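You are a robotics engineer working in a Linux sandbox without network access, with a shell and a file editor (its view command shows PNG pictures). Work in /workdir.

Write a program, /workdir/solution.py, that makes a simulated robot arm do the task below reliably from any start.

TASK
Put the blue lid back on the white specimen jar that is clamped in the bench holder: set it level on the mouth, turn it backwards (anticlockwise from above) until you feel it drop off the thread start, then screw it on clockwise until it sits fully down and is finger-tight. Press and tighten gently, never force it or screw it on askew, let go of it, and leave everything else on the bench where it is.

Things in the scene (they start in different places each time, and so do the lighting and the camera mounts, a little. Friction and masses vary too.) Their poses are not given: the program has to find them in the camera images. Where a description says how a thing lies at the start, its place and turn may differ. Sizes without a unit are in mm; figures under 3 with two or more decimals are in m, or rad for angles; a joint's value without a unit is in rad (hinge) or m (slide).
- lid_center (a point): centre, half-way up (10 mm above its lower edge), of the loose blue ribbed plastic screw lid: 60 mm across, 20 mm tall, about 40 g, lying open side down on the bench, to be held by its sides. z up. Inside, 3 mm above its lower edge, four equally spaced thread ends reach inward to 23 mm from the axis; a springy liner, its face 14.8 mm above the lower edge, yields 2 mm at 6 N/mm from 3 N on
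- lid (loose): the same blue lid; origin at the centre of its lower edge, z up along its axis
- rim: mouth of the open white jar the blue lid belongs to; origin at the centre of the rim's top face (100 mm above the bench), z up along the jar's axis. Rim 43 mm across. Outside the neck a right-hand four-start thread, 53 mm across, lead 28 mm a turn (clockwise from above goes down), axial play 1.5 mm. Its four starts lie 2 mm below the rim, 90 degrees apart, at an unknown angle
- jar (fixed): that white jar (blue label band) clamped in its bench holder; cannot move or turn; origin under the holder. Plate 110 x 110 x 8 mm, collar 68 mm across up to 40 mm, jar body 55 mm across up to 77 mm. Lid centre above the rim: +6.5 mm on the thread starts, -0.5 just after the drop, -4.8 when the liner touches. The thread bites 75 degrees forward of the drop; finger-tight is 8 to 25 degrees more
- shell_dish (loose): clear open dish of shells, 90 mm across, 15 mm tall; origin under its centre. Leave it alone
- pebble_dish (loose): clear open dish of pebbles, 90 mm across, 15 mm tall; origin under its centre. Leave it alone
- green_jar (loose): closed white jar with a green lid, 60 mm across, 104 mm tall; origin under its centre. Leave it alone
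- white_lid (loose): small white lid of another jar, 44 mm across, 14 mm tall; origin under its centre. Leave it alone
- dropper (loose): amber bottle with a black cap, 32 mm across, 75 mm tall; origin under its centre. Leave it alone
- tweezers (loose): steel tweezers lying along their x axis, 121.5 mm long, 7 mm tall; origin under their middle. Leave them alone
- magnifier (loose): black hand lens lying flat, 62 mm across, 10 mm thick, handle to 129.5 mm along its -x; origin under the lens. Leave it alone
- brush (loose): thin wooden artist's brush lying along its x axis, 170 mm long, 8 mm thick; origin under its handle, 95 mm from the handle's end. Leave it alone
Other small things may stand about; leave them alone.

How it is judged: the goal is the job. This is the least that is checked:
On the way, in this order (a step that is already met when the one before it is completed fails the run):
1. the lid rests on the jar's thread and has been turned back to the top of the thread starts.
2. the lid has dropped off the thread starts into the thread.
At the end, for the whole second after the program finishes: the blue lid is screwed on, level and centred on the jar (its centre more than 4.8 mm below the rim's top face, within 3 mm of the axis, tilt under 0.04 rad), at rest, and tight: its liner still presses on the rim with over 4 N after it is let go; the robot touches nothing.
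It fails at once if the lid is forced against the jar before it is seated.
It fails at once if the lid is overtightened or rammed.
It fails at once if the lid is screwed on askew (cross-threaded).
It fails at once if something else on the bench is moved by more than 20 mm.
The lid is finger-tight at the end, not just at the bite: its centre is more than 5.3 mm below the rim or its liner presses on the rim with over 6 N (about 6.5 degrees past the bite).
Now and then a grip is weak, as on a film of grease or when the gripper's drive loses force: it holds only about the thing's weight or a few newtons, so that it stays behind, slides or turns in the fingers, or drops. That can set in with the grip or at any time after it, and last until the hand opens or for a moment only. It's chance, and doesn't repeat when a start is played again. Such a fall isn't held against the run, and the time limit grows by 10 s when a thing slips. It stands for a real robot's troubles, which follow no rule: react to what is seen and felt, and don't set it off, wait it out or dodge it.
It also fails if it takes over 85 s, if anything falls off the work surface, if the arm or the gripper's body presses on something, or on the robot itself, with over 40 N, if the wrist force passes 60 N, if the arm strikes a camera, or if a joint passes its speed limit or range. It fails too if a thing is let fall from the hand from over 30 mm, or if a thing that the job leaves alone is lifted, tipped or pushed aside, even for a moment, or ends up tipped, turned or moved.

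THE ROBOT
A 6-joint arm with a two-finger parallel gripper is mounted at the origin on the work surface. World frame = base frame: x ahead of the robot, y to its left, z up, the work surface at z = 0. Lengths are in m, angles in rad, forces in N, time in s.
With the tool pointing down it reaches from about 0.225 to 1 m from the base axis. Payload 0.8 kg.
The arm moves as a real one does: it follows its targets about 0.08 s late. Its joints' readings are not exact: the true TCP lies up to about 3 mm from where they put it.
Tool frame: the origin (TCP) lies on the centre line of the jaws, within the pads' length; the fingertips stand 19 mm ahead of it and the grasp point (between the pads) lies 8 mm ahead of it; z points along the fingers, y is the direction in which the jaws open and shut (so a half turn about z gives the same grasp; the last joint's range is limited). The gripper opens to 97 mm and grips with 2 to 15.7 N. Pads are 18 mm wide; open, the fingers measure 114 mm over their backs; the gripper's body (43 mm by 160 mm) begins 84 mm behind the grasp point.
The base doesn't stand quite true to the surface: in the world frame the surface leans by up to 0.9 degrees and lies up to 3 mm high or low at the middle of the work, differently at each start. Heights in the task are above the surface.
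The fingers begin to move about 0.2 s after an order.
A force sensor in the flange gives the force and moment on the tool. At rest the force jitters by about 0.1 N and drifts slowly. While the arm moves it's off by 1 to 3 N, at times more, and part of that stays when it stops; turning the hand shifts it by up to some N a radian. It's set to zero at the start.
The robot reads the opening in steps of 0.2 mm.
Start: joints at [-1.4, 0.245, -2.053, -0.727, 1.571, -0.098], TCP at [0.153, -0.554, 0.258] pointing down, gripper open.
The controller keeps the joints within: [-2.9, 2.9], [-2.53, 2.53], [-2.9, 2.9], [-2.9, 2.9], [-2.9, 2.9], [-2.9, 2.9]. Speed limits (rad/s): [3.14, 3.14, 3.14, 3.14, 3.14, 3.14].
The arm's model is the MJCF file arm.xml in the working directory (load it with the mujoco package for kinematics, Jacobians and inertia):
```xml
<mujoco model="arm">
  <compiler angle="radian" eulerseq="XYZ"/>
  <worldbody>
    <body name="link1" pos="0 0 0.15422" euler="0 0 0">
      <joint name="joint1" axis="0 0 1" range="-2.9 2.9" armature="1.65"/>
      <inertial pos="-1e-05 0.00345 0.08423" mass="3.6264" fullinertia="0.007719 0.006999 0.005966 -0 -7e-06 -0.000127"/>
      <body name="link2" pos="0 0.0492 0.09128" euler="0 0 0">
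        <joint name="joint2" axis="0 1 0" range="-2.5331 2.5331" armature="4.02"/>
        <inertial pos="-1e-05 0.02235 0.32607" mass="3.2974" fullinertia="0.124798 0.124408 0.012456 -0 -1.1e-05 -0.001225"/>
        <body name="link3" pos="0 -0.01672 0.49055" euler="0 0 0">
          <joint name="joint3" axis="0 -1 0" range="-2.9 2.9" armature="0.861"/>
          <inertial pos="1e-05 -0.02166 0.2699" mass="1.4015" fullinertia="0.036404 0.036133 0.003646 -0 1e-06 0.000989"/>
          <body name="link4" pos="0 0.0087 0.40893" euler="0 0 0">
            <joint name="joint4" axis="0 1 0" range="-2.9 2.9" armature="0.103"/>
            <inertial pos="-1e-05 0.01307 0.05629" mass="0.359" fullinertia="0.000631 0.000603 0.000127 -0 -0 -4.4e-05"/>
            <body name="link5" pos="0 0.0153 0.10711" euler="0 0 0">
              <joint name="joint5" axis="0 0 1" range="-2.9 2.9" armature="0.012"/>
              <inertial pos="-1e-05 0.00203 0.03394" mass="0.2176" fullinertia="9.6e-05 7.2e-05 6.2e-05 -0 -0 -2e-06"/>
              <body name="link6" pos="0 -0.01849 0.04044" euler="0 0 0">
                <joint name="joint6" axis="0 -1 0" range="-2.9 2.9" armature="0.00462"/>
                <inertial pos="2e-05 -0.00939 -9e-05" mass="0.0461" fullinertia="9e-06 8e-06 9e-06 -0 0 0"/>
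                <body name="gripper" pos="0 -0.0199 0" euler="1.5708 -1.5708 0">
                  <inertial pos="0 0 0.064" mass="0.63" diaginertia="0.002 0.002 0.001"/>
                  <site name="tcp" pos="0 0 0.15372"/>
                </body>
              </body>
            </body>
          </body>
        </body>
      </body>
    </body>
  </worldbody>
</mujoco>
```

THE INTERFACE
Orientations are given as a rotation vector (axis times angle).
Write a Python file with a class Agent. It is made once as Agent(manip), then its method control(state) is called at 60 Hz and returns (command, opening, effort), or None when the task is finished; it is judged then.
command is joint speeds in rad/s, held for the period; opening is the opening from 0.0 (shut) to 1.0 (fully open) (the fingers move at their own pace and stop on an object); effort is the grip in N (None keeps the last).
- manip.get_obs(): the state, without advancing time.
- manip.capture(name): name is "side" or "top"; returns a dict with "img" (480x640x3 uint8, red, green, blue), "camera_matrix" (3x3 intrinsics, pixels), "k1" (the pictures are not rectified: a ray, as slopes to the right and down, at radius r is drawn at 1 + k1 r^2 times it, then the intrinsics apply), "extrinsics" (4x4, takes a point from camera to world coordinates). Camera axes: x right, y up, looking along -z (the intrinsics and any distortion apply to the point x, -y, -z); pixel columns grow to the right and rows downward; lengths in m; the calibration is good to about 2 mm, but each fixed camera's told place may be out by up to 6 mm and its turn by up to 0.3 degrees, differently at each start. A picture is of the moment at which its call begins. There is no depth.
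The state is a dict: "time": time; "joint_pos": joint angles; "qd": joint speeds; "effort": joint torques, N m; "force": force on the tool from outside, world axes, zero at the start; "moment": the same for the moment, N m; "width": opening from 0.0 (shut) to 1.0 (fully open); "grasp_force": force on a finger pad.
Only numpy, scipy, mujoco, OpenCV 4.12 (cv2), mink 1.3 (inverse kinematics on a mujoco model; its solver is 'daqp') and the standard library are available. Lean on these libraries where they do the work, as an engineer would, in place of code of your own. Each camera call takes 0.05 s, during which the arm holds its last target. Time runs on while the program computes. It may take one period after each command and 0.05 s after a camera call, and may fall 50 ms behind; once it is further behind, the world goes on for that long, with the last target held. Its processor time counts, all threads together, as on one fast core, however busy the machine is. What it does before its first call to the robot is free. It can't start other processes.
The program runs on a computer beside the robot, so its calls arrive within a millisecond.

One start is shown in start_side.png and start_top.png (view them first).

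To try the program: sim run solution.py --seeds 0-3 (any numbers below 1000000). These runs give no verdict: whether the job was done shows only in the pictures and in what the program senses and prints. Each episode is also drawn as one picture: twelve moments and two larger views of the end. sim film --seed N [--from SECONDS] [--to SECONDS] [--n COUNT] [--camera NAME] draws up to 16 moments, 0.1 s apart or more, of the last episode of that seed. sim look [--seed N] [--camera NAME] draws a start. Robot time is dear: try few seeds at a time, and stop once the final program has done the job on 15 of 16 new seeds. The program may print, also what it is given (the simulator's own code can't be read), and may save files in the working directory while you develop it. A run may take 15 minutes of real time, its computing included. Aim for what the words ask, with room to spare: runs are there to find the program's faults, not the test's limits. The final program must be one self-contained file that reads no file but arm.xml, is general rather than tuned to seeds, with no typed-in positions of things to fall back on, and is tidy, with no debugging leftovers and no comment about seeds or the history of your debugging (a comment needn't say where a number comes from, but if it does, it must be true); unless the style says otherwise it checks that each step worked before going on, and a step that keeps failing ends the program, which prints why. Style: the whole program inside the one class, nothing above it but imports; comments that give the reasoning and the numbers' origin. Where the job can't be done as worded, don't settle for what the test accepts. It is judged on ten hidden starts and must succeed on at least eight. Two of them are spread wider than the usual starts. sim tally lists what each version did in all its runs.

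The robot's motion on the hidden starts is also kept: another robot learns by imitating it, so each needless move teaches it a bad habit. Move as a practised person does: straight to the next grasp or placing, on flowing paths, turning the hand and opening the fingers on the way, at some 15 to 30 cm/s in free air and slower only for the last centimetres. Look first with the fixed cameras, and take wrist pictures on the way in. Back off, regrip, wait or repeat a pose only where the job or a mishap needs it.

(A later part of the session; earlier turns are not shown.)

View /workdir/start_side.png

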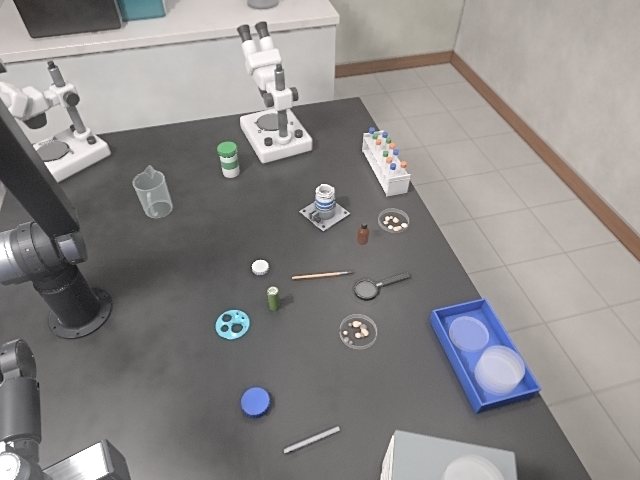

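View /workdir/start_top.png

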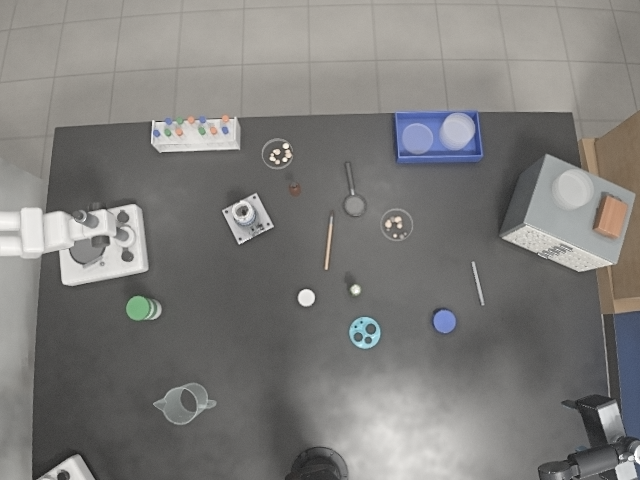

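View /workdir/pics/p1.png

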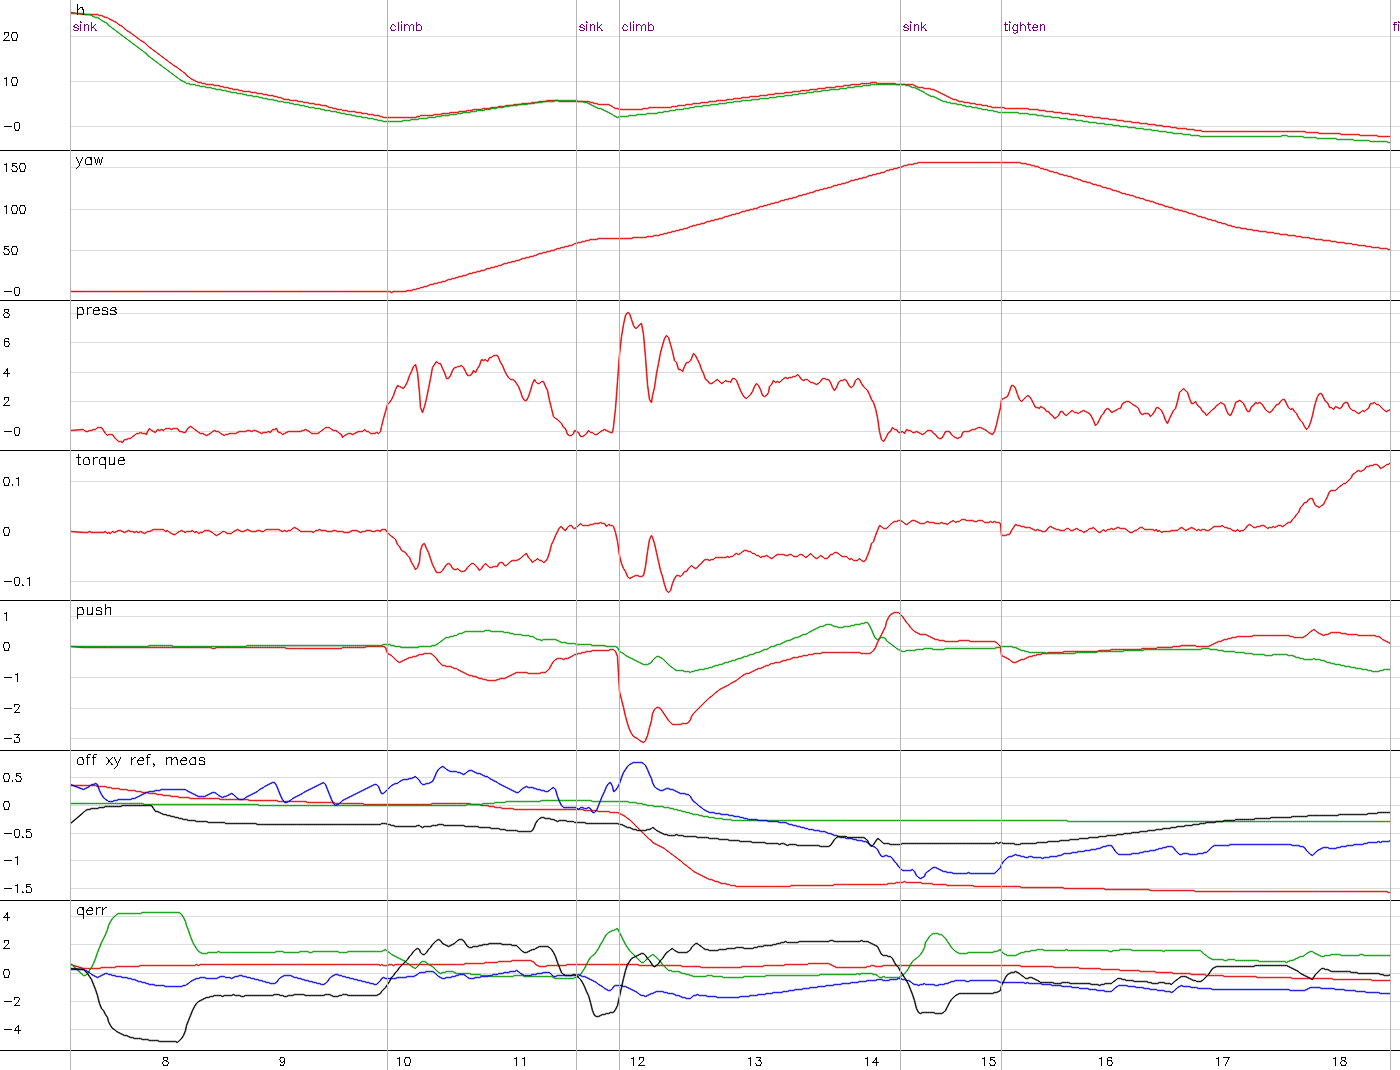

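```bash
cd /workdir && cat dev/p1.py dev/p2.py dev/p3.py | diff - solution.py && echo same; wc -l solution.py; awk 'length>100{print FILENAME": "FNR": "length}' solution.py; sed -n 1,450p solution.py
```

```bash
cd /workdir && sed -n 451,900p solution.py
```

```text
same
948 solution.py
solution.py: 296: 102
solution.py: 307: 101
solution.py: 336: 101
solution.py: 446: 101
solution.py: 478: 101
solution.py: 602: 101
solution.py: 668: 101
solution.py: 769: 101
solution.py: 795: 101
import cv2
import mujoco
import numpy as np
from scipy import ndimage
from scipy.spatial.transform import Rotation


class Agent:
    """Puts the blue lid back on the clamped jar.

    The lid has 1.5 mm of room on the neck, while the cameras may be out by 10 mm and the arm by
    3 mm. So one Kalman filter estimates those errors along with the places of lid and jar, and the
    held lid is measured just above the jar, where the errors cancel. The thread is found by feel.

    The job is a generator that yields one command per control period. Units are m, rad, N and s.
    "Yaw" is the turn of the hand about the vertical, anticlockwise from above.
    """

    class Stop(Exception):
        """The job cannot go on; the message says why."""

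    class Mishap(Exception):
        """A step did not work; the lid has to be let go of and gripped anew."""

    DT = 1 / 60

    # From the task sheet. Lid heights are those of its centre above the rim.
    LID_RADIUS, LID_HALF = 0.030, 0.010
    RIM_HEIGHT = 0.100
    ON_STARTS, AFTER_DROP, ON_LINER = 0.0065, -0.0005, -0.0048
    PITCH = 0.028 / (2 * np.pi)                 # rise of the thread per radian
    BITE = np.radians(75)                       # forward of the drop
    FULL_WIDTH, GRIP = 0.097, 15.7
    BODY_HALF = np.array([0.0215, 0.080])       # the gripper's body
    FLANGE = 0.15372                            # force sensor behind the TCP

    # Landmarks, fitted so that the sightings in both cameras agree with each other and with touch.
    BOLT_OFFSET, BOLT_HEIGHT = 0.044, 0.010     # the four dark bolts in the holder's plate
    MOUTH_RADIUS = 0.0183                       # where the rim's inner edge shows
    MOUTH_HEIGHT = 0.0986
    CAP_RADIUS, CAP_BEHIND = 0.0176, 0.230      # silver cap on the last joint, behind the TCP
    BODY_BEHIND = (0.0835, 0.156)               # lower and upper edge of the gripper body's walls
    FAR, NEAR, LOWER = range(3)                 # kinds of point on the lid's edges

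    # Fitted to the logged torques of the four big joints: dry friction (N m) and the servos'
    # stiffness (N m/rad) and damping (N m s/rad). The two small joints follow well enough unaided.
    FRICTION = np.array([4.5, 10.0, 3.5, 0.85])
    STIFFNESS = np.array([1140.0, 1940.0, 726.0, 368.0])
    DAMPING = np.array([100.0, 136.0, 33.0, 4.6])

    # Choices.
    FAST, SLOW, TURN = 0.28, 0.07, 1.5          # speeds: free air, last centimetres, yaw
    OPEN = 0.076                                # 8 mm of room each side of the lid
    HOLD = 0.014                                # lid centre ahead of the TCP; tips 5 mm clear
    HOVER = 0.024                               # lid height for the look above the jar
    PRESS = 3.0                                 # well above the sensor's error of 1 N in slow moves
    LIGHT = 5.0                                 # a grip that lets the thread level the lid
    TIGHT = np.radians(16)                      # past the bite: the middle of 8 to 25 degrees
    TIGHT_TORQUE = 0.15                         # N m; typical of the torque measured there

    # The filter's state: each camera's error (shift, turn, zoom), the joints' zero errors, the
    # bench (height, two slopes), the jar's axis, the lid at rest, the lid in the tool frame.
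    CAMERA = {"side": slice(0, 7), "top": slice(7, 14)}
    JOINTS, BENCH, JAR = slice(14, 20), slice(20, 23), slice(23, 25)
    LID, HELD = slice(25, 28), slice(28, 31)

    def __init__(self, manip):
        cv2.setNumThreads(1)
        self.manip = manip
        self.model = mujoco.MjModel.from_xml_path("arm.xml")
        self.data = mujoco.MjData(self.model)

        # Standard deviations: about half of the limits on the task sheet.
        camera = [0.003] * 3 + [0.0025] * 3 + [0.002]
        self.x = np.zeros(31)
        self.cov = np.diag(np.square(2 * camera + [0.002] * 6 + [0.003, 0.007, 0.007] + [0.0] * 8))
        self.middle = np.zeros(2)               # pivot of the bench's lean; set to the jar's place
        self.work_area = self.grid((0.52, 0.0), (0.34, 0.56), 0.002)

        self.history = []                       # every state so far
        self.unloaded = []                      # (yaw, wrench) with the hand still and free
        self.opening, self.effort = self.FULL_WIDTH, self.GRIP
        self.lean = np.zeros(3)                 # the hand's lean, a rotation vector
        self.lead = np.zeros(6)                 # how far the servos' targets lead the goal
        self.pace = np.zeros(6)                 # the goal's joint speeds, smoothed
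        self.at_jar = False                     # the lid has come as far as the jar
        self.in_thread = False                  # and has dropped into the thread
        self.mishaps = []
        # The rest (the arm's pose, the map of the bench, the sensor's offsets) is set on the way.
        self.job = self.run()

    def control(self, state):
        self.history.append(state)
        try:
            return next(self.job), self.opening / self.FULL_WIDTH, self.effort
        except StopIteration:
            return None
        except self.Stop as reason:
            print(f"Stopped: {reason}.")
            return None

    # ------------------------------------------------------------------ the job

    def run(self):
        self.goal = self.followed = self.history[-1]["joint_pos"]
        self.targets = [self.goal] * 3
        origin, turn = self.forward(self.goal)
        self.pose = self.home = np.r_[origin, np.arctan2(turn[1, 0], turn[0, 0])]
        self.unloaded.append((self.pose[3], np.zeros(6)))

        side, top = self.shoot("side"), self.shoot("top")
        self.find_jar(side, top)
        if not self.find_lid(side, top):
            raise self.Stop("the lid is not to be seen")
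        self.map_clutter(top)
        self.jar_yaw = self.choose_jar_yaw(side, top)

        on_jar = False
        while True:
            try:
                if on_jar:
                    yield from self.grip()
                else:
                    yield from self.pick()
                    yield from self.carry()
                yield from self.screw_on()
                yield from self.finish()
                return
            except self.Mishap as mishap:
                print(f"At {self.history[-1]['time']:.1f} s: {mishap}.")
                self.mishaps.append(str(mishap))
                yield from self.brake()
                yield from self.let_go()
                if self.mishaps.count(str(mishap)) == 3 or self.history[-1]["time"] > 75:
                    raise self.Stop(f"{mishap}, and trying again has not helped")
                on_jar = yield from self.find_again()

    def choose_jar_yaw(self, side, top):
        """The yaw at which the two cameras see most of the lid above the jar."""
        centre = self.on_axis(self.x, self.RIM_HEIGHT + self.HOVER)
        origin = centre + [0, 0, self.HOLD]

        def view(yaw):
            seen = 0.0
            for shot in (side, top):
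                eye = shot["extrinsics"][:3, 3]
                points, _, _ = self.lid_edges(centre, eye)
                seen += np.sqrt(np.mean(~self.hidden(points, eye, origin, self.facing(yaw))))
            return seen

        # The last joint must have room for 140 degrees back, and for 100 forward from a drop that
        # comes after only 15.
        return max(self.yaws(centre, np.linspace(-0.3, 1.3, 17)), key=view)

    @staticmethod
    def yaws(place, wrist_angles):
        """The hand's yaws at a place for angles of the last joint (to about 0.05, by arm.xml)."""
        return np.arctan2(place[1], place[0]) - 0.1 - wrist_angles

    def choose_grasp_yaw(self):
        """The yaw that keeps the fingers and the hand's body clear of the lid's neighbours."""
        lid = self.x[self.LID][:2]
        edges, tall = (things[np.linalg.norm(things - lid, axis=1) < 0.12] - lid
                       for things in (self.edges, self.tall))

        def room(things, yaw, half_size):
            outside = np.maximum(abs(things @ self.facing(yaw)[:2, :2]) - half_size, 0)
            gap = np.linalg.norm(outside, axis=1).min(initial=0.02)
            return gap + 3 * min(gap, 0.005)    # the first millimetres matter most

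        def merit(yaw):
            fingers, body = [0.009, self.OPEN / 2 + 0.009], [0.022, 0.08]
            # The sensor's offset can only be learnt if the hand has turned by 0.5 rad or so.
            spread = np.ptp([yaw, self.jar_yaw] + [y for y, _ in self.unloaded])
            turning = abs(yaw - self.pose[3]) + abs(yaw - self.jar_yaw)
            return (room(edges, yaw, fingers) + room(tall, yaw, body)
                    + 0.06 * room(edges, yaw, body)         # any other thing just might be tall
                    + 0.012 * min(spread, 0.5) - 0.001 * turning)

        return max(self.yaws(lid, np.linspace(-2.5, 2.5, 51)), key=merit)

    def pick(self):
        """Go to the lid on the bench, correct the aim just above it, and grip it."""
        self.at_jar = self.in_thread = False
        above = self.aim(self.x[self.LID] + [0, 0, 0.05], self.choose_grasp_yaw())
        self.opening = self.OPEN
        # The fingertips cross above the box beside the start (0.17 m tall in the pictures).
        yield from self.glide(self.route(above, 0.21))
        self.see_body(self.shoot("side"))
        self.see_wrist(self.shoot("top"))
        self.unloaded.append((self.pose[3], self.wrench(4)))
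        yield from self.grip()

    def grip(self):
        """Lower the open fingers round the lid and close them on its sides."""
        yield from self.lower(self.aim(self.x[self.LID] + [0, 0, self.HOLD], self.pose[3]), 0.003)
        self.opening, self.effort = 0.0, self.GRIP
        for tick in range(70):
            yield self.drive(self.pose, fine=True)
            if tick > 20 and np.ptp([s["width"] for s in self.history[-5:]]) < 0.003:
                break
        if abs(self.width() - 2 * self.LID_RADIUS) > 0.003:
            raise self.Mishap("the fingers did not close on the lid")
        if self.history[-1]["grasp_force"] < self.GRIP / 2:
            raise self.Mishap("the grip is weak")
        q = self.history[-1]["joint_pos"]

        def held(x):
            origin, turn = self.hand(x, q)
            return turn.T @ (x[self.LID] - origin) * [1, 0, 1]     # the jaws centre it along y

        self.assign(self.HELD, held, [0.0005, 0.0003, 0.0005])

    def lower(self, goal, rebound):
        """Go down to a pose. The bench's height is only known to 2 mm or so, so stop at a touch."""
        free = self.wrench(4)[2]
        slow = goal + [0, 0, np.clip(self.pose[2] - goal[2], 0, 0.006), 0]
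        for command in self.glide([(slow, self.SLOW), (goal, 0.017)], 0.35, fine=True):
            yield command
            if self.wrench(2)[2] - free > 4:
                self.pose[2] = self.forward(self.history[-1]["joint_pos"])[0][2] + rebound
                return

    def transport(self, goal):
        """Move the lid. At a TCP height of 0.17 it clears the tallest neighbour by some 40 mm."""
        for command in self.glide(self.route(goal, 0.17)):
            yield command
            self.at_jar = np.linalg.norm(self.pose[:2] - self.x[self.JAR]) < 0.025
            self.check_held()

    def put_back(self):
        """Return the lid to where it was picked up; the bench sets it level again."""
        yield from self.transport(self.source + [0, 0, 0.025, 0])
        yield from self.lower(self.source, 0.0)

    def carry(self):
        """Bring the lid above the jar and measure it there."""
        self.source = self.pose
        centre = self.on_axis(self.x, self.RIM_HEIGHT + self.HOVER)
        hover = self.aim(centre - self.facing(self.jar_yaw) @ self.x[self.HELD], self.jar_yaw)
        yield from self.transport(hover)
        yield from self.wait(0.1)
        side, top = self.shoot("side"), self.shoot("top")
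        self.unloaded.append((self.pose[3], self.wrench(4)))
        self.see_wrist(top)
        self.see_body(side)
        seen = self.see_lid(side, lambda x: self.in_hand(x, side["q"], x[self.HELD]))
        self.see_lid(top, lambda x: self.in_hand(x, top["q"], x[self.HELD]), 0.35)  # half hidden
        self.check_held()
        # A lid that has shifted may be askew. If it cannot be made out on a later try either, the
        # sightings of the hand alone are good enough to feel the way from.
        shifted = "the lid has shifted in the fingers"
        if (not seen and shifted not in self.mishaps) or self.x[self.HELD][2] > self.HOLD + 0.008:
            yield from self.put_back()
            raise self.Mishap(shifted)

    def screw_on(self):
        """Find the thread, unless the lid is in it from an earlier try, and tighten."""
        self.begin_feeling()
        drop = None
        if not self.in_thread:
            drop = yield from self.turn_back()
            self.in_thread = True
        yield from self.tighten(drop)

    def turn_back(self):
        """Set the lid on the thread and turn it back until it drops. Returns the yaw of the drop.

        A lid that merely slides off the rim's edge sinks too, so a drop only counts if the lid has
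        first climbed the thread.
        """
        yield from self.sink(0.012, 0.02, self.AFTER_DROP - 0.004)
        stalls = searches = 0
        while True:
            start = self.feel()[0]
            top, yaw = yield from self.climb()
            climbed = top - start > 0.0012      # 15 degrees of thread
            yield from self.sink(top - 0.0035 if climbed else top, 0.012, top - 0.010)
            landing = self.feel()[0]
            if climbed and top - landing > 0.004:   # 7 mm, less the turn made meanwhile
                if abs(top - self.ON_STARTS) > 0.004:
                    raise self.Mishap("the lid dropped from the wrong height")
                return yaw
            stalls = stalls + 1 if abs(landing - start) < 0.001 else 0
            # Turning has not raised it. Twice makes sure, unless it is plainly too high.
            if stalls >= (1 if landing > self.ON_STARTS + 0.0015 else 2):
                if landing < self.ON_STARTS - 0.003:
                    raise self.Mishap("the lid does not turn with the fingers")
                if searches == 2 or self.goal[5] < -1.8:
                    yield from self.put_back()      # let go on the rim, it might fall off
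                    raise self.Mishap("the lid does not find the neck")
                yield from self.search()
                stalls, searches = 0, searches + 1

    def sink(self, brake, fast, floor):
        """Lower the lid until it bears on the jar: fast above the height brake, never below floor."""
        speed = 0.0
        while True:
            height, yaw, press, _ = self.feel()
            # At 5 mm/s the servos' lag adds about 3 N to the touch.
            wanted, touch = (fast, 4.0) if height > brake + 0.001 else (0.005, 1.8)
            if press > touch:
                return
            if height < floor:
                raise self.Mishap("the lid slides in the fingers")
            if press < touch / 2:
                self.press_zero += 0.05 * press     # follow the sensor's drift while nothing touches
            if self.rate == 0 and speed > 0.004 and press < 0.5:
                self.last_free = (yaw, self.wrench(8))
            speed += np.clip(wanted - speed, -0.12 * self.DT, 0.08 * self.DT)
            yield self.turn_lid(0.0, -speed)

    def climb(self):
        """Turn back, rising with the thread, until the lid has felt nothing for 0.2 s.

        Returns the height and yaw of the last touch. The hand never reverses here, for that sets
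        the arm bouncing; if the press fades it stops rising and the thread catches up. Low on the
        thread the grip is light, so that a lid tilted in the fingers is levelled.
        """
        top, free = self.feel()[:2], 0
        while free < 12:
            height, yaw, press, torque = self.feel()
            free = free + 1 if press < 1.2 else 0
            if not free:
                top = (height, yaw)
            if self.goal[5] < -2.75:
                raise self.Mishap("the wrist has no more room to turn back")
            if press > 12 or torque < -0.4:
                raise self.Mishap("the lid resists turning back")
            self.effort = self.LIGHT if height < self.ON_STARTS - 0.003 else self.GRIP
            lift = self.PITCH * self.rate + 0.0005 * (press - self.PRESS)
            yield self.turn_lid(0.7 if press < 7 else 0.2, 0.0 if free > 2 else max(lift, 0.0))
        return top

    def search(self):
        """The lid lies on the rim: slide it about under a light press until it slips on to the neck.

        The path is a spiral out to 5 mm. If the neck blocks it, the push points to the neck's
        centre, and the lid follows that for up to 8 mm, or until it is pushed from the other side.
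        """
        angles = np.arange(0, 6 * np.pi, 3.5 * self.DT)
        radii = 0.001 * np.minimum(angles, 1) + 0.004 * angles / angles[-1]
        steps = list(np.diff([radii * np.cos(angles), radii * np.sin(angles), 0 * radii]).T)
        level, heading = self.feel()[0], None
        while steps:
            height, _, press, _ = self.feel()
            if height < level - 0.0012 or (heading is not None and self.push @ heading < -2.5):
                break
            if heading is None and np.linalg.norm(self.push) > 3:
                heading = self.push / np.linalg.norm(self.push)
                steps = [0.007 * self.DT * heading] * 70
            self.centre += steps.pop(0)
            yield self.turn_lid(0.0, -0.005 if press < 0.8 else 0.0006 * (press - 1.8), give=0.0)
        yield from self.sink(level, 0.005, self.AFTER_DROP - 0.004)

    def tighten(self, drop):
        """Screw forward until finger-tight. drop is the yaw of the drop, None after a new grip.

        The angle from the drop is spoilt by any slip and the torque by the unknown friction, so
        the two are averaged, and the torque alone sets a floor (0.75) and a ceiling (1.35).
        """
        if drop is not None:
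            self.unloaded.append(self.last_free)
            self.fit_twist()
        start = self.pose[3]
        while True:
            _, yaw, press, torque = self.feel()
            by_torque = torque / self.TIGHT_TORQUE
            if drop is None:
                # Somewhere between the drop and tight: go slowly, leaving the height to the feel.
                turned, rate, follow = start - yaw, -0.35, 0.5
                progress = by_torque
            else:
                # The lid stands still in height from the liner's touch (55 degrees) to the bite.
                turned = drop - yaw - 0.08 * self.rate      # allowing for the servos' lag
                rate, follow = -0.75 if turned < 1.1 else -0.35, not 0.96 < turned < self.BITE
                self.effort = self.LIGHT if turned < 0.9 else self.GRIP
                progress = (by_torque + (turned - self.BITE) / self.TIGHT) / 2
                if by_torque > 1 and turned < 1.0:
                    self.in_thread = False
                    raise self.Mishap("the lid binds too early")
            if by_torque > 1.35 or (by_torque > 0.75 and progress > 1):
                print(f"Tight after {np.degrees(turned):.0f} degrees forward, at {torque:.2f} N m.")
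                return
            if turned > self.BITE + self.TIGHT + 0.45 or self.goal[5] > 2.85:
                raise self.Mishap("the lid has not tightened")
            yield self.turn_lid(rate, follow * self.PITCH * self.rate + 0.0005 * (press - 1.5))

    def finish(self):
        """Let go, rise clear, and see that the lid is down."""
        yield from self.let_go()
        yield from self.glide([(self.pose + [0, 0, 0.07, 0], self.FAST)])
        height = self.see_on_jar(0.0007)
        if height is not None and height > self.AFTER_DROP - 0.001:    # the view is good to 3 mm
            self.in_thread = False
            raise self.Mishap("the lid is not fully down")
        print("Let go; the lid could not be seen." if height is None
              else f"Let go; the lid's centre is seen {-1000 * height:.1f} mm below the rim.")

    def let_go(self):
        self.opening = self.OPEN
        for _ in range(60):
            yield self.drive(self.pose, fine=True)
            if self.width() > self.OPEN - 0.008:
                return

    def find_again(self):
        """Find the lid after a mishap. Returns whether it is on the jar."""
        if self.at_jar:
            # Turning the open hand back to its first yaw frees the view and the wrist's range.
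            above = self.on_axis(self.x, self.RIM_HEIGHT + self.HOLD + self.ON_STARTS)
            yield from self.glide([(self.aim(above, self.jar_yaw), self.SLOW)], 0.4, fine=True)
            yield from self.wait(0.1)
            self.unloaded.append((self.pose[3], self.wrench(4)))
            if self.see_on_jar(0.002) is not None:
                return True

        # A fallen lid may still be rolling, so two looks must agree. If the arm is in the way of
        # the cameras, it withdraws towards where it started.
        last = None
        for look in range(8):
            if look == 3 and last is None:
                yield from self.glide(self.route((self.pose + 3 * self.home) / 4, 0.22))
            found = self.find_lid(self.shoot("side"), self.shoot("top"))
            place = self.x[self.LID].copy() if found else None
            if found and last is not None and np.linalg.norm(place - last) < 0.003:
                return False
            last = place
            yield from self.wait(0.1 if found else 0.4)
        raise self.Stop("the lid is lost, or no longer lies open side down")

    # ------------------------------------------------------------------ feeling

    def width(self):
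        return self.history[-1]["width"] * self.FULL_WIDTH

    def check_held(self):
        if self.width() < 2 * self.LID_RADIUS - 0.004:
            raise self.Mishap("the lid has slipped out of the fingers")

    def wrench(self, count):
        """Force and moment, averaged over the last periods."""
        return np.mean([np.r_[s["force"], s["moment"]] for s in self.history[-count:]], 0)

    def fit_twist(self):
        """Fit the offset of the torque about the vertical, a sinusoid of the yaw (0.1 N m a radian).

        The small term added keeps the fit tame when the readings' yaws lie close together.
        """
        yaws, wrenches = (np.array(column) for column in zip(*self.unloaded))
```

```text
        waves = np.c_[np.cos(yaws), np.sin(yaws)]
        spread = waves - waves.mean(0)
        fit = np.linalg.solve(spread.T @ spread + 0.002 * np.eye(2), spread.T @ wrenches[:, 5])
        self.twist = np.r_[fit, wrenches[-1, 5] - fit @ waves[-1]]

    def begin_feeling(self):
        """Zero the sensor and take the jar's axis as the line for the lid to turn about.

        The sideways moment's offset (up to 0.4 N m) turns with the hand, so as a complex number it
        is a constant plus a multiple of exp(i yaw).
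        """
        yaws, wrenches = (np.array(column) for column in zip(*self.unloaded))
        turns, moments = np.exp(1j * yaws), wrenches[:, 3] + 1j * wrenches[:, 4]
        spread = turns - turns.mean()
        spin = np.vdot(spread, moments) / (np.vdot(spread, spread).real + 0.002)
        self.sideways = np.array([spin, moments[-1] - spin * turns[-1]])
        self.fit_twist()
        self.press_zero, self.last_free = wrenches[-1, 2], self.unloaded[-1]
        self.push = np.zeros(3)

        self.rim = self.aim(self.on_axis(self.x, self.RIM_HEIGHT), self.pose[3])[:3]
        centre = self.pose[:3] + self.facing(self.pose[3]) @ self.x[self.HELD]
        self.centre = self.rim + (centre - self.rim)[2] * self.up(self.x)
        self.slack = centre - self.centre       # the way still to go to the axis
        self.rate = 0.0

    def feel(self):
        """The lid's height, the hand's yaw, the press on the jar and the torque against screwing."""
        self.check_held()
        origin, turn = self.forward(self.history[-1]["joint_pos"])
        yaw = self.pose[3] + np.angle((turn[0, 0] + 1j * turn[1, 0]) * np.exp(-1j * self.pose[3]))
        wrench = self.wrench(3)
        # The moments are quieter than the sideways forces, so the push is worked out from them. It
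        # is smoothed over 0.15 s, or yielding to it would feed the arm's 4 Hz sway.
        moment = wrench[3] + 1j * wrench[4] - self.sideways @ [np.exp(1j * yaw), 1]
        push = np.array([-moment.imag, moment.real, 0]) / (self.FLANGE + self.x[self.HELD][2])
        self.push += (push - self.push) * self.DT / 0.15
        height = (origin + turn @ self.x[self.HELD] - self.rim)[2]
        torque = wrench[5] - self.twist @ [np.cos(yaw), np.sin(yaw), 1]
        return height, yaw, wrench[2] - self.press_zero, torque

    def turn_lid(self, rate, lift, give=0.001):
        """One period of turning the lid about its own axis while it rises at the speed lift.

        It yields to a sideways push (give, in m/s per N), so the neck centres it. Pushes below
        0.8 N are ignored: friction and a one-sided bearing read as that much.
        """
        size = np.linalg.norm(self.push)
        aside = give * self.push * np.clip(size - 0.8, 0, 3) / max(size, 1e-6)
        self.centre += self.DT * (aside + lift * self.up(self.x))
        self.slack *= 0.9
        self.rate += np.clip(rate - self.rate, -4 * self.DT, 4 * self.DT)
        yaw = self.pose[3] + self.rate * self.DT
        tcp = self.centre + self.slack - self.facing(yaw) @ self.x[self.HELD]
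        return self.drive(np.r_[tcp, yaw], fine=True)

    # ------------------------------------------------------------------ moving

    def forward(self, q):
        self.data.qpos[:] = q
        mujoco.mj_kinematics(self.model, self.data)
        return self.data.site_xpos[0].copy(), self.data.site_xmat[0].reshape(3, 3).copy()

    def jacobian(self):
        """The TCP's Jacobian at the joints last given to forward()."""
        jac = np.zeros((6, 6))
        mujoco.mj_comPos(self.model, self.data)
        mujoco.mj_jacSite(self.model, self.data, jac[:3], jac[3:], 0)
        return jac

    def facing(self, yaw):
        """The tool's axes when it points at the bench."""
        c, s = np.cos(yaw), np.sin(yaw)
        return cv2.Rodrigues(self.lean)[0] @ np.array([[c, s, 0], [s, -c, 0], [0, 0, -1]])

    def inverse(self, pose, q, rounds):
        """Joints for a pose (x, y, z, yaw), by Newton steps from q."""
        for _ in range(rounds):
            origin, turn = self.forward(q)
            twist = Rotation.from_matrix(self.facing(pose[3]) @ turn.T).as_rotvec()
            step = np.linalg.solve(self.jacobian(), np.r_[pose[:3] - origin, twist])
            q = q + step / max(1.0, 2 * abs(step).max())
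        return q

    def aim(self, point, yaw):
        """The pose to command so that the TCP truly comes to a point."""
        q = self.inverse(np.r_[point, yaw], self.goal, 12)
        return np.r_[2 * point - self.hand(self.x, q)[0], yaw]

    def drive(self, pose, fine=False):
        """The joint speeds that take the servos' targets to a pose in one period.

        Left to itself, a joint that reverses slowly sticks for up to a second, while its servo's
        integral winds through twice the dry friction. In fine moves the targets therefore get a
        lead that cancels the integral and supplies the friction torque at once.
        """
        self.last_pose, self.pose = self.pose, pose
        self.lean += 0.05 * (np.cross([0, 0, 1], self.up(self.x)) - self.lean)
        goal = self.inverse(pose, self.goal, 2)
        self.pace += 0.25 * ((goal - self.goal) / self.DT - self.pace)
        self.goal = goal
        # From the same fit: the servos follow their targets 2.5 periods late, a quarter at a time.
        step = 0.254 * ((self.targets[0] + self.targets[1]) / 2 - self.followed)
        self.followed = self.followed + step

        if fine:
            before, state = self.history[-2:]
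            q = state["joint_pos"]
            speed = (q - before["joint_pos"]) / (state["time"] - before["time"])
            weight = np.zeros(6)
            self.forward(q)
            mujoco.mj_comPos(self.model, self.data)
            mujoco.mj_rne(self.model, self.data, 0, weight)
            integral = ((state["effort"] - weight)[:4] - self.STIFFNESS * (self.followed - q)[:4]
                        - self.DAMPING * (step / self.DT - speed)[:4])
            way = np.clip((goal - q + 0.3 * self.pace)[:4] / 0.0005, -1, 1)
            friction = self.FRICTION * np.where(abs(speed[:4]) < 0.001, 1.0, 0.9)  # more when stuck
            lead = np.clip((way * friction - integral) / self.STIFFNESS, -0.015, 0.015)
            self.lead[:4] += 0.6 * (lead - self.lead[:4])
        else:
            self.lead *= 1 - 4 * self.DT        # the integral takes over at 4/s

        speeds = np.clip((goal + self.lead - self.targets[-1]) / self.DT, -2.6, 2.6)
        self.targets = self.targets[1:] + [self.targets[-1] + speeds * self.DT]
        return speeds

    def wait(self, seconds):
        for _ in range(round(seconds / self.DT)):
            yield self.drive(self.pose, fine=True)

    def brake(self):
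        step = self.pose - self.last_pose
        while abs(step).max() > 2e-5:
            step = 0.8 * step
            yield self.drive(self.pose + step, fine=abs(step[:3]).max() < 0.0005)

    def route(self, goal, height):
        """Legs that lead up to a safe height, across with the hand turning, and down to a goal."""
        if np.linalg.norm(goal[:2] - self.pose[:2]) < 0.015 and abs(goal[3] - self.pose[3]) < 0.3:
            return [(goal, 0.2)]
        start = np.r_[self.pose[:2], max(self.pose[2], height), self.pose[3]]
        end = np.r_[goal[:2], height, goal[3]]
        middle = (start + end) / 2
        middle[:2] *= max(1.0, 0.36 / np.linalg.norm(middle[:2]))   # keep clear of the base
        return [(pose, self.FAST) for pose in (start, middle, end)] + [(goal, 0.2)]

    def glide(self, legs, blend=0.6, fine=False):
        """Follow straight legs, given as (pose, speed), in one motion with rounded corners."""
        poses, times = [self.pose], [0.0]
        for pose, speed in legs:
            move = pose - poses[-1]
            times.append(times[-1] + max(np.linalg.norm(move[:3]) / speed, abs(move[3]) / self.TURN))
            poses.append(pose)
        window = np.hanning(round(blend / self.DT))
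        ticks = np.arange(-blend, times[-1] + blend + self.DT, self.DT)
        path = [np.convolve(np.interp(ticks, times, column), window / window.sum(), "valid")
                for column in np.transpose(poses)]
        for pose in np.transpose(path)[2:]:
            yield self.drive(pose, fine)

    # ------------------------------------------------------------------ estimation

    def up(self, x):
        """The bench's normal, which is also the jar's axis."""
        normal = np.r_[-x[self.BENCH][1:], 1.0]
        return normal / np.linalg.norm(normal)

    def bench(self, x, xy):
        return x[self.BENCH] @ np.r_[1.0, xy - self.middle]

    def on_axis(self, x, height):
        """The point of the jar's axis at a height above the bench."""
        return np.r_[x[self.JAR], self.bench(x, x[self.JAR])] + height * self.up(x)

    def hand(self, x, q):
        """Where the tool truly is when the joints read q."""
        return self.forward(q + x[self.JOINTS])

    def in_hand(self, x, q, point):
        origin, turn = self.hand(x, q)
        return origin + turn @ point

    def slopes(self, model):
        """A function of the state: its value and its Jacobian."""
        value = np.atleast_1d(model(self.x))
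        steps = 1e-6 * np.eye(len(self.x))
        return value, np.array([(model(self.x + s) - value) / 1e-6 for s in steps]).T

    def observe(self, model, seen, noise):
        """Kalman update. A sighting more than 5 sigma out is a mismatch and is refused."""
        value, jac = self.slopes(model)
        miss = seen - value
        weight = np.linalg.inv(jac @ self.cov @ jac.T + noise)
        if miss @ weight @ miss > 5 ** 2:
            return False
        gain = self.cov @ jac.T @ weight
        self.x = self.x + gain @ miss
        self.cov = self.cov - gain @ jac @ self.cov
        self.cov = (self.cov + self.cov.T) / 2
        return True

    def assign(self, part, model, sigma):
        """Replace a part of the state by a function of the state, give or take sigma."""
        value, jac = self.slopes(model)
        change = np.eye(len(self.x))
        change[part] = jac
        self.x[part] = value
        self.cov = change @ self.cov @ change.T
        self.cov[part, part] += np.diag(np.square(sigma))

    # ------------------------------------------------------------------ vision

    def shoot(self, name):
        q = self.manip.get_obs()["joint_pos"]
        shot = dict(self.manip.capture(name), name=name, q=q)
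        red, green, blue = cv2.split(shot["img"].astype(np.float32))
        shot["grey"] = 0.299 * red + 0.587 * green + 0.114 * blue
        shot["blue"] = blue - np.maximum(red, green) - 0.2 * abs(green - red)   # cyan scores nothing
        shot["green"] = green - np.maximum(red, blue)
        return shot

    def project(self, x, shot, points):
        error, pose, lens = x[self.CAMERA[shot["name"]]], shot["extrinsics"], shot["camera_matrix"]
        turn = pose[:3, :3] @ cv2.Rodrigues(error[3:6])[0]
        local = (points - pose[:3, 3] - error[:3]) @ turn
        ray = local[..., :2] / local[..., 2:] * [-1, 1]
        ray = ray * (1 + error[6] + shot["k1"] * (ray ** 2).sum(-1, keepdims=True))
        return ray * lens.diagonal()[:2] + lens[:2, 2]

    @staticmethod
    def sample(image, pixels):
        flat = pixels.reshape(-1, pixels.shape[-2], 2).astype(np.float32)
        values = cv2.remap(image, flat, None, cv2.INTER_LINEAR, borderMode=cv2.BORDER_REPLICATE)
        return values.reshape(pixels.shape[:-1])

    @staticmethod
    def grid(centre, half, step):
        axes = [c + np.arange(-round(h / step), round(h / step) + 1) * step
                for c, h in zip(centre, np.broadcast_to(half, 2))]
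        return np.stack(np.meshgrid(*axes, indexing="ij"), -1)

    @staticmethod
    def circle(radius, count, phase=0.0):
        angle = phase + np.arange(count) * 2 * np.pi / count
        return radius * np.stack([np.cos(angle), np.sin(angle), 0 * angle], -1)

    def plan_view(self, shot, image, places, height):
        """An image's values at places (x, y) on a level plane."""
        points = np.concatenate([places, np.full_like(places[..., :1], height)], -1)
        return self.sample(image, self.project(self.x, shot, points))

    def hidden(self, points, eye, origin, turn):
        """Which points the hand hides from a camera: body, fingers, wrist and the link before it.

        The shapes are the task sheet's or read off the pictures, plus about 4 mm.
        """
        sight = eye - points
        sight /= np.linalg.norm(sight, axis=1, keepdims=True)
        rays = points[:, None] + np.arange(0.002, 0.36, 0.005)[:, None] * sight[:, None] - origin
        x, y, z = np.moveaxis(rays @ turn, -1, 0)
        body = (abs(x) < 0.026) & (abs(y) < 0.084) & (z < -0.068) & (z > -0.161)
        fingers = (abs(x) < 0.013) & (abs(y) > 0.027) & (abs(y) < 0.043) & (z < 0.023) & (z > -0.08)
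        wrist = (np.hypot(x, y) < 0.026) & (z < -0.14) & (z > -0.23)
        inward = -origin[:2] / np.linalg.norm(origin[:2])
        along, across = rays[..., :2] @ inward, rays[..., :2] @ [-inward[1], inward[0]]
        link = (along > 0) & (along < 0.2) & (np.hypot(across, z + 0.192) < 0.032)
        return (body | fingers | wrist | link).any(1)

    def lid_edges(self, centre, eye):
        """Points on the lid's top edge and the near half of its lower edge, as a camera sees it.

        Returns the points, their outward directions and their kind (FAR, NEAR or LOWER).
        """
        ring = self.circle(self.LID_RADIUS, 64)
        near = ring @ (eye - centre) > 0
        half = self.LID_HALF * self.up(self.x)
        points = centre + np.r_[0.99 * ring + half, ring[near] - half]  # the top shows smaller
        kind = np.r_[np.where(near, self.NEAR, self.FAR), np.full(near.sum(), self.LOWER)]
        return points, np.r_[ring, ring[near]], kind

    def outline(self, shot, points, ring):
        """Pixels of points on level circles (ring: their outward directions), and the normals."""
        pixels = self.project(self.x, shot, points)
        tangent = self.project(self.x, shot, points + 0.01 * np.cross([0, 0, 1], ring)) - pixels
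        return pixels, tangent[:, ::-1] * [-1, 1] / np.linalg.norm(tangent, axis=1, keepdims=True)

    def match_outline(self, image, pixels, normal, sign, reach, contrast):
        """Slide an outline onto the image's edges; sign is +1 where its inside is the brighter.

        Returns the shift in pixels, its covariance and the share of points that lie on an edge.
        """
        darker = 0.7 * normal * np.reshape(sign, (-1, 1))

        def edge(at, step):
            return self.sample(image, at - step) - self.sample(image, at + step)

        shifts = self.grid((0, 0), reach, 0.5).reshape(-1, 2)
        support = np.clip(edge(pixels + shifts[:, None], darker), 0, 4 * contrast).sum(1)
        fit = np.r_[shifts[support.argmax()], 0.0]
        # The third unknown lets the outline swell by a fraction of a pixel, as blur makes it do.
        rows = np.c_[normal, np.ones(len(normal))]
        for _ in range(3):
            along = (rows @ fit)[:, None] + np.linspace(-1.75, 1.75, 15)
            strength = edge(pixels[:, None] + along[..., None] * normal[:, None], darker[:, None])
            peak = strength.max(1)
            crest = np.maximum(strength - 0.5 * peak[:, None], 1e-6)
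            found = (crest * along).sum(1) / crest.sum(1)
            near = np.maximum(1 - ((found - rows @ fit) / 1.3) ** 2, 0) ** 2
            good = near * np.clip(peak / contrast - 1, 0, 3) / 3
            # Neighbouring points share pixels, so each counts as no better than 0.4 pixel.
            info = rows.T * good / 0.4 ** 2
            cov = np.linalg.inv(info @ rows + np.diag([0.01, 0.01, 0.15 ** -2]))
            fit = cov @ info @ found
        return fit[:2], cov[:2, :2], np.mean((near > 0.3) & (peak > contrast))

    def sight(self, shot, centre, shift, noise, sigma):
        """Tell the filter that the point centre(state) shows shifted from where it was expected.

        noise is the fit's covariance, sigma the further scatter of that kind of landmark, in pixels.
        """
        def pixel(x):
            return self.project(x, shot, centre(x))
        return self.observe(pixel, pixel(self.x) + shift, noise + sigma ** 2 * np.eye(2))

    def see_lid(self, shot, centre, sigma=0.15):
        """Measure the lid whose centre is centre(state) by the part the hand leaves in view.

        The pictures' colour is blurred over some pixels, so it only finds the silhouette roughly;
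        the sharp brightness edges then place the lid to a fraction of a pixel.
        """
        eye = shot["extrinsics"][:3, 3]
        points, ring, kind = self.lid_edges(centre(self.x), eye)
        clear = ~self.hidden(points, eye, *self.hand(self.x, shot["q"]))
        kind = kind[clear]
        outer = kind != self.NEAR
        if outer.sum() < 10:
            return False
        pixels, normal = self.outline(shot, points[clear], ring[clear])
        rough, _, share = self.match_outline(shot["blue"], pixels[outer], normal[outer], 1, 7, 5)
        if share < 0.5:
            return False
        pixels = pixels + rough
        # The lid's wall is darker than its top and, where it shows at all, than what lies below.
        inside, outside = (self.sample(shot["grey"], pixels + d * normal) for d in (-2.5, 2.5))
        sign = np.select([kind == self.NEAR, kind == self.LOWER], [1, -1], np.sign(inside - outside))
        shift, noise, share = self.match_outline(shot["grey"], pixels, normal, sign, 1.5, 8)
        return share > 0.4 and self.sight(shot, centre, rough + shift, noise, sigma)

    def see_wrist(self, shot):
        """Tie the top camera to the arm by the bright cap on the last joint."""
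        def cap(x):
            return self.in_hand(x, shot["q"], np.array([0, 0, -self.CAP_BEHIND]))
        pixels, normal = self.outline(shot, *self.arc(shot, cap(self.x), self.CAP_RADIUS, 1))
        shift, noise, share = self.match_outline(shot["grey"], pixels, normal, 1, 6, 12)
        return share > 0.6 and self.sight(shot, cap, shift, noise, 0.45)

    def see_body(self, shot):
        """Tie the side camera to the arm by the outline of the gripper body's black walls."""
        def middle(x):
            return self.in_hand(x, shot["q"], np.array([0, 0, -np.mean(self.BODY_BEHIND)]))
        origin, turn = self.hand(self.x, shot["q"])
        eye = turn.T @ (shot["extrinsics"][:3, 3] - origin)
        # Seen from the camera, the walls run from one corner over the nearest corner to a third.
        corners = np.sign(eye[:2]) * self.BODY_HALF * [[-1, 1], [1, 1], [1, -1]]
        if abs(eye[1]) < self.BODY_HALF[1]:
            corners = corners[1:]
        low, high = (np.c_[corners, np.full(len(corners), -z)] for z in self.BODY_BEHIND)
        ends = self.project(self.x, shot, origin + np.r_[low, high[::-1]] @ turn.T)
        pixels, normals = [], []
        for a, b in zip(ends, np.roll(ends, -1, 0)):
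            length = np.linalg.norm(b - a)
            pixels += [a + (b - a) * s / length for s in np.arange(2, length - 1, 2)]
            normals += [(b - a)[::-1] * [1, -1] / length] * (len(pixels) - len(normals))
        outward = np.sign(cv2.contourArea(ends.astype(np.float32), oriented=True))
        # On the square root, black against the dark bench counts nearly as much as against white.
        shift, noise, share = self.match_outline(
            16 * np.sqrt(shot["grey"]), np.array(pixels), outward * np.array(normals), -1, 8, 10)
        return share > 0.45 and self.sight(shot, middle, shift, noise, 0.35)

    def arc(self, shot, centre, radius, side):
        """The two thirds of a level circle that lie far from a camera (side 1) or near it (-1)."""
        ring = self.circle(radius, 48)
        away = (centre - shot["extrinsics"][:3, 3])[:2]
        ring = ring[side * ring[:, :2] @ away > -0.5 * radius * np.linalg.norm(away)]
        return centre + ring, ring

    def match_bolts(self, shot, centre, angles, reach):
        """Best fit of the plate's bolts near a point: darkness, the plate's turn, pixel shift."""
        if "spots" not in shot:
            closed = cv2.morphologyEx(shot["grey"], cv2.MORPH_CLOSE, np.ones((5, 5)))
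            shot["spots"] = cv2.GaussianBlur(1 - shot["grey"] / (closed + 1), (0, 0), 0.8)
        toward = (shot["extrinsics"][:3, 3] - centre) / (shot["extrinsics"][2, 3] - centre[2])
        heights = np.linspace(0, self.RIM_HEIGHT, 11)[:, None, None]
        best = (-1.0, 0.0, np.zeros(2))
        # A coarse pass over the given angles, then a fine one round the best.
        for angle_step, half, step in ((None, reach, 1.0), (0.007, 1.0, 0.1)):
            shifts = self.grid(best[2], half, step).reshape(-1, 2)
            tries = angles if angle_step is None else best[1] + angle_step * np.arange(-4, 5)
            best = (-1.0,) + best[1:]
            for angle in tries:
                bolts = self.circle(self.BOLT_OFFSET * np.sqrt(2), 4, angle)
                # A bolt is left out if its line of sight runs through the jar.
                clear = np.linalg.norm((bolts + heights * toward)[..., :2], axis=-1).min(0) > 0.033
                pixels = self.project(self.x, shot, centre + bolts[clear])
                dark = np.sqrt(self.sample(shot["spots"], pixels + shifts[:, None]).clip(0)).mean(1)
                if dark.max() > best[0]:
                    best = (dark.max(), angle, shifts[dark.argmax()])
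        return best

    def find_jar(self, side, top):
        """The jar is a dark mouth in a bright ring, with four bolts round it and a blue band."""
        places = self.work_area                 # 2 mm a cell, so 11 cells reach the rim
        grey = self.plan_view(top, top["grey"], places, self.RIM_HEIGHT)
        smooth = cv2.blur(grey, (3, 3))
        ring = np.min([np.roll(smooth, step, (0, 1))
                       for step in self.circle(11, 12)[:, :2].round().astype(int)], 0)
        mouth = ring - cv2.blur(grey, (11, 11))
        peaks = np.argwhere(mouth == ndimage.maximum_filter(mouth, 21))
        candidates = []
        for i, j in peaks[np.argsort(-mouth[tuple(peaks.T)])[:8]]:
            place = places[i, j]
            dark, angle, _ = self.match_bolts(
                top, np.r_[place, self.BOLT_HEIGHT], np.radians(np.arange(0, 90, 3)), 3)
            band = self.plan_view(side, side["blue"], self.grid(place, 0.04, 0.002), 0.06)
            candidates.append((dark + min(mouth[i, j], 80) / 300 + min(np.mean(band > 25), 0.15),
                               dark, angle, *place))
        _, dark, angle, *place = max(candidates)
        if dark < 0.35:                         # true bolts score about 0.65
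            raise self.Stop("the jar is not to be seen")
        self.middle = np.array(place)
        self.assign(self.JAR, lambda x: self.middle, [0.01, 0.01])

        def plate(x):
            return self.on_axis(x, self.BOLT_HEIGHT)

        def rim(x):
            return self.on_axis(x, self.MOUTH_HEIGHT)

        for shot, reach in ((top, 3), (side, 9)):
            dark, _, shift = self.match_bolts(shot, plate(self.x), [angle], reach)
            if dark > 0.3:
                self.sight(shot, plate, shift, 0.0, 0.15)
            # From above, the far edge of the mouth is white on white, so only the near one counts.
            ring = self.circle(self.MOUTH_RADIUS, 48)
            edge = (self.arc(shot, rim(self.x), self.MOUTH_RADIUS, -1) if shot is top
                    else (rim(self.x) + ring, ring))
            shift, noise, share = self.match_outline(
                shot["grey"], *self.outline(shot, *edge), -1, 1.5, 10)
            if share > 0.5:
                self.sight(shot, rim, shift, noise, 0.16)
```

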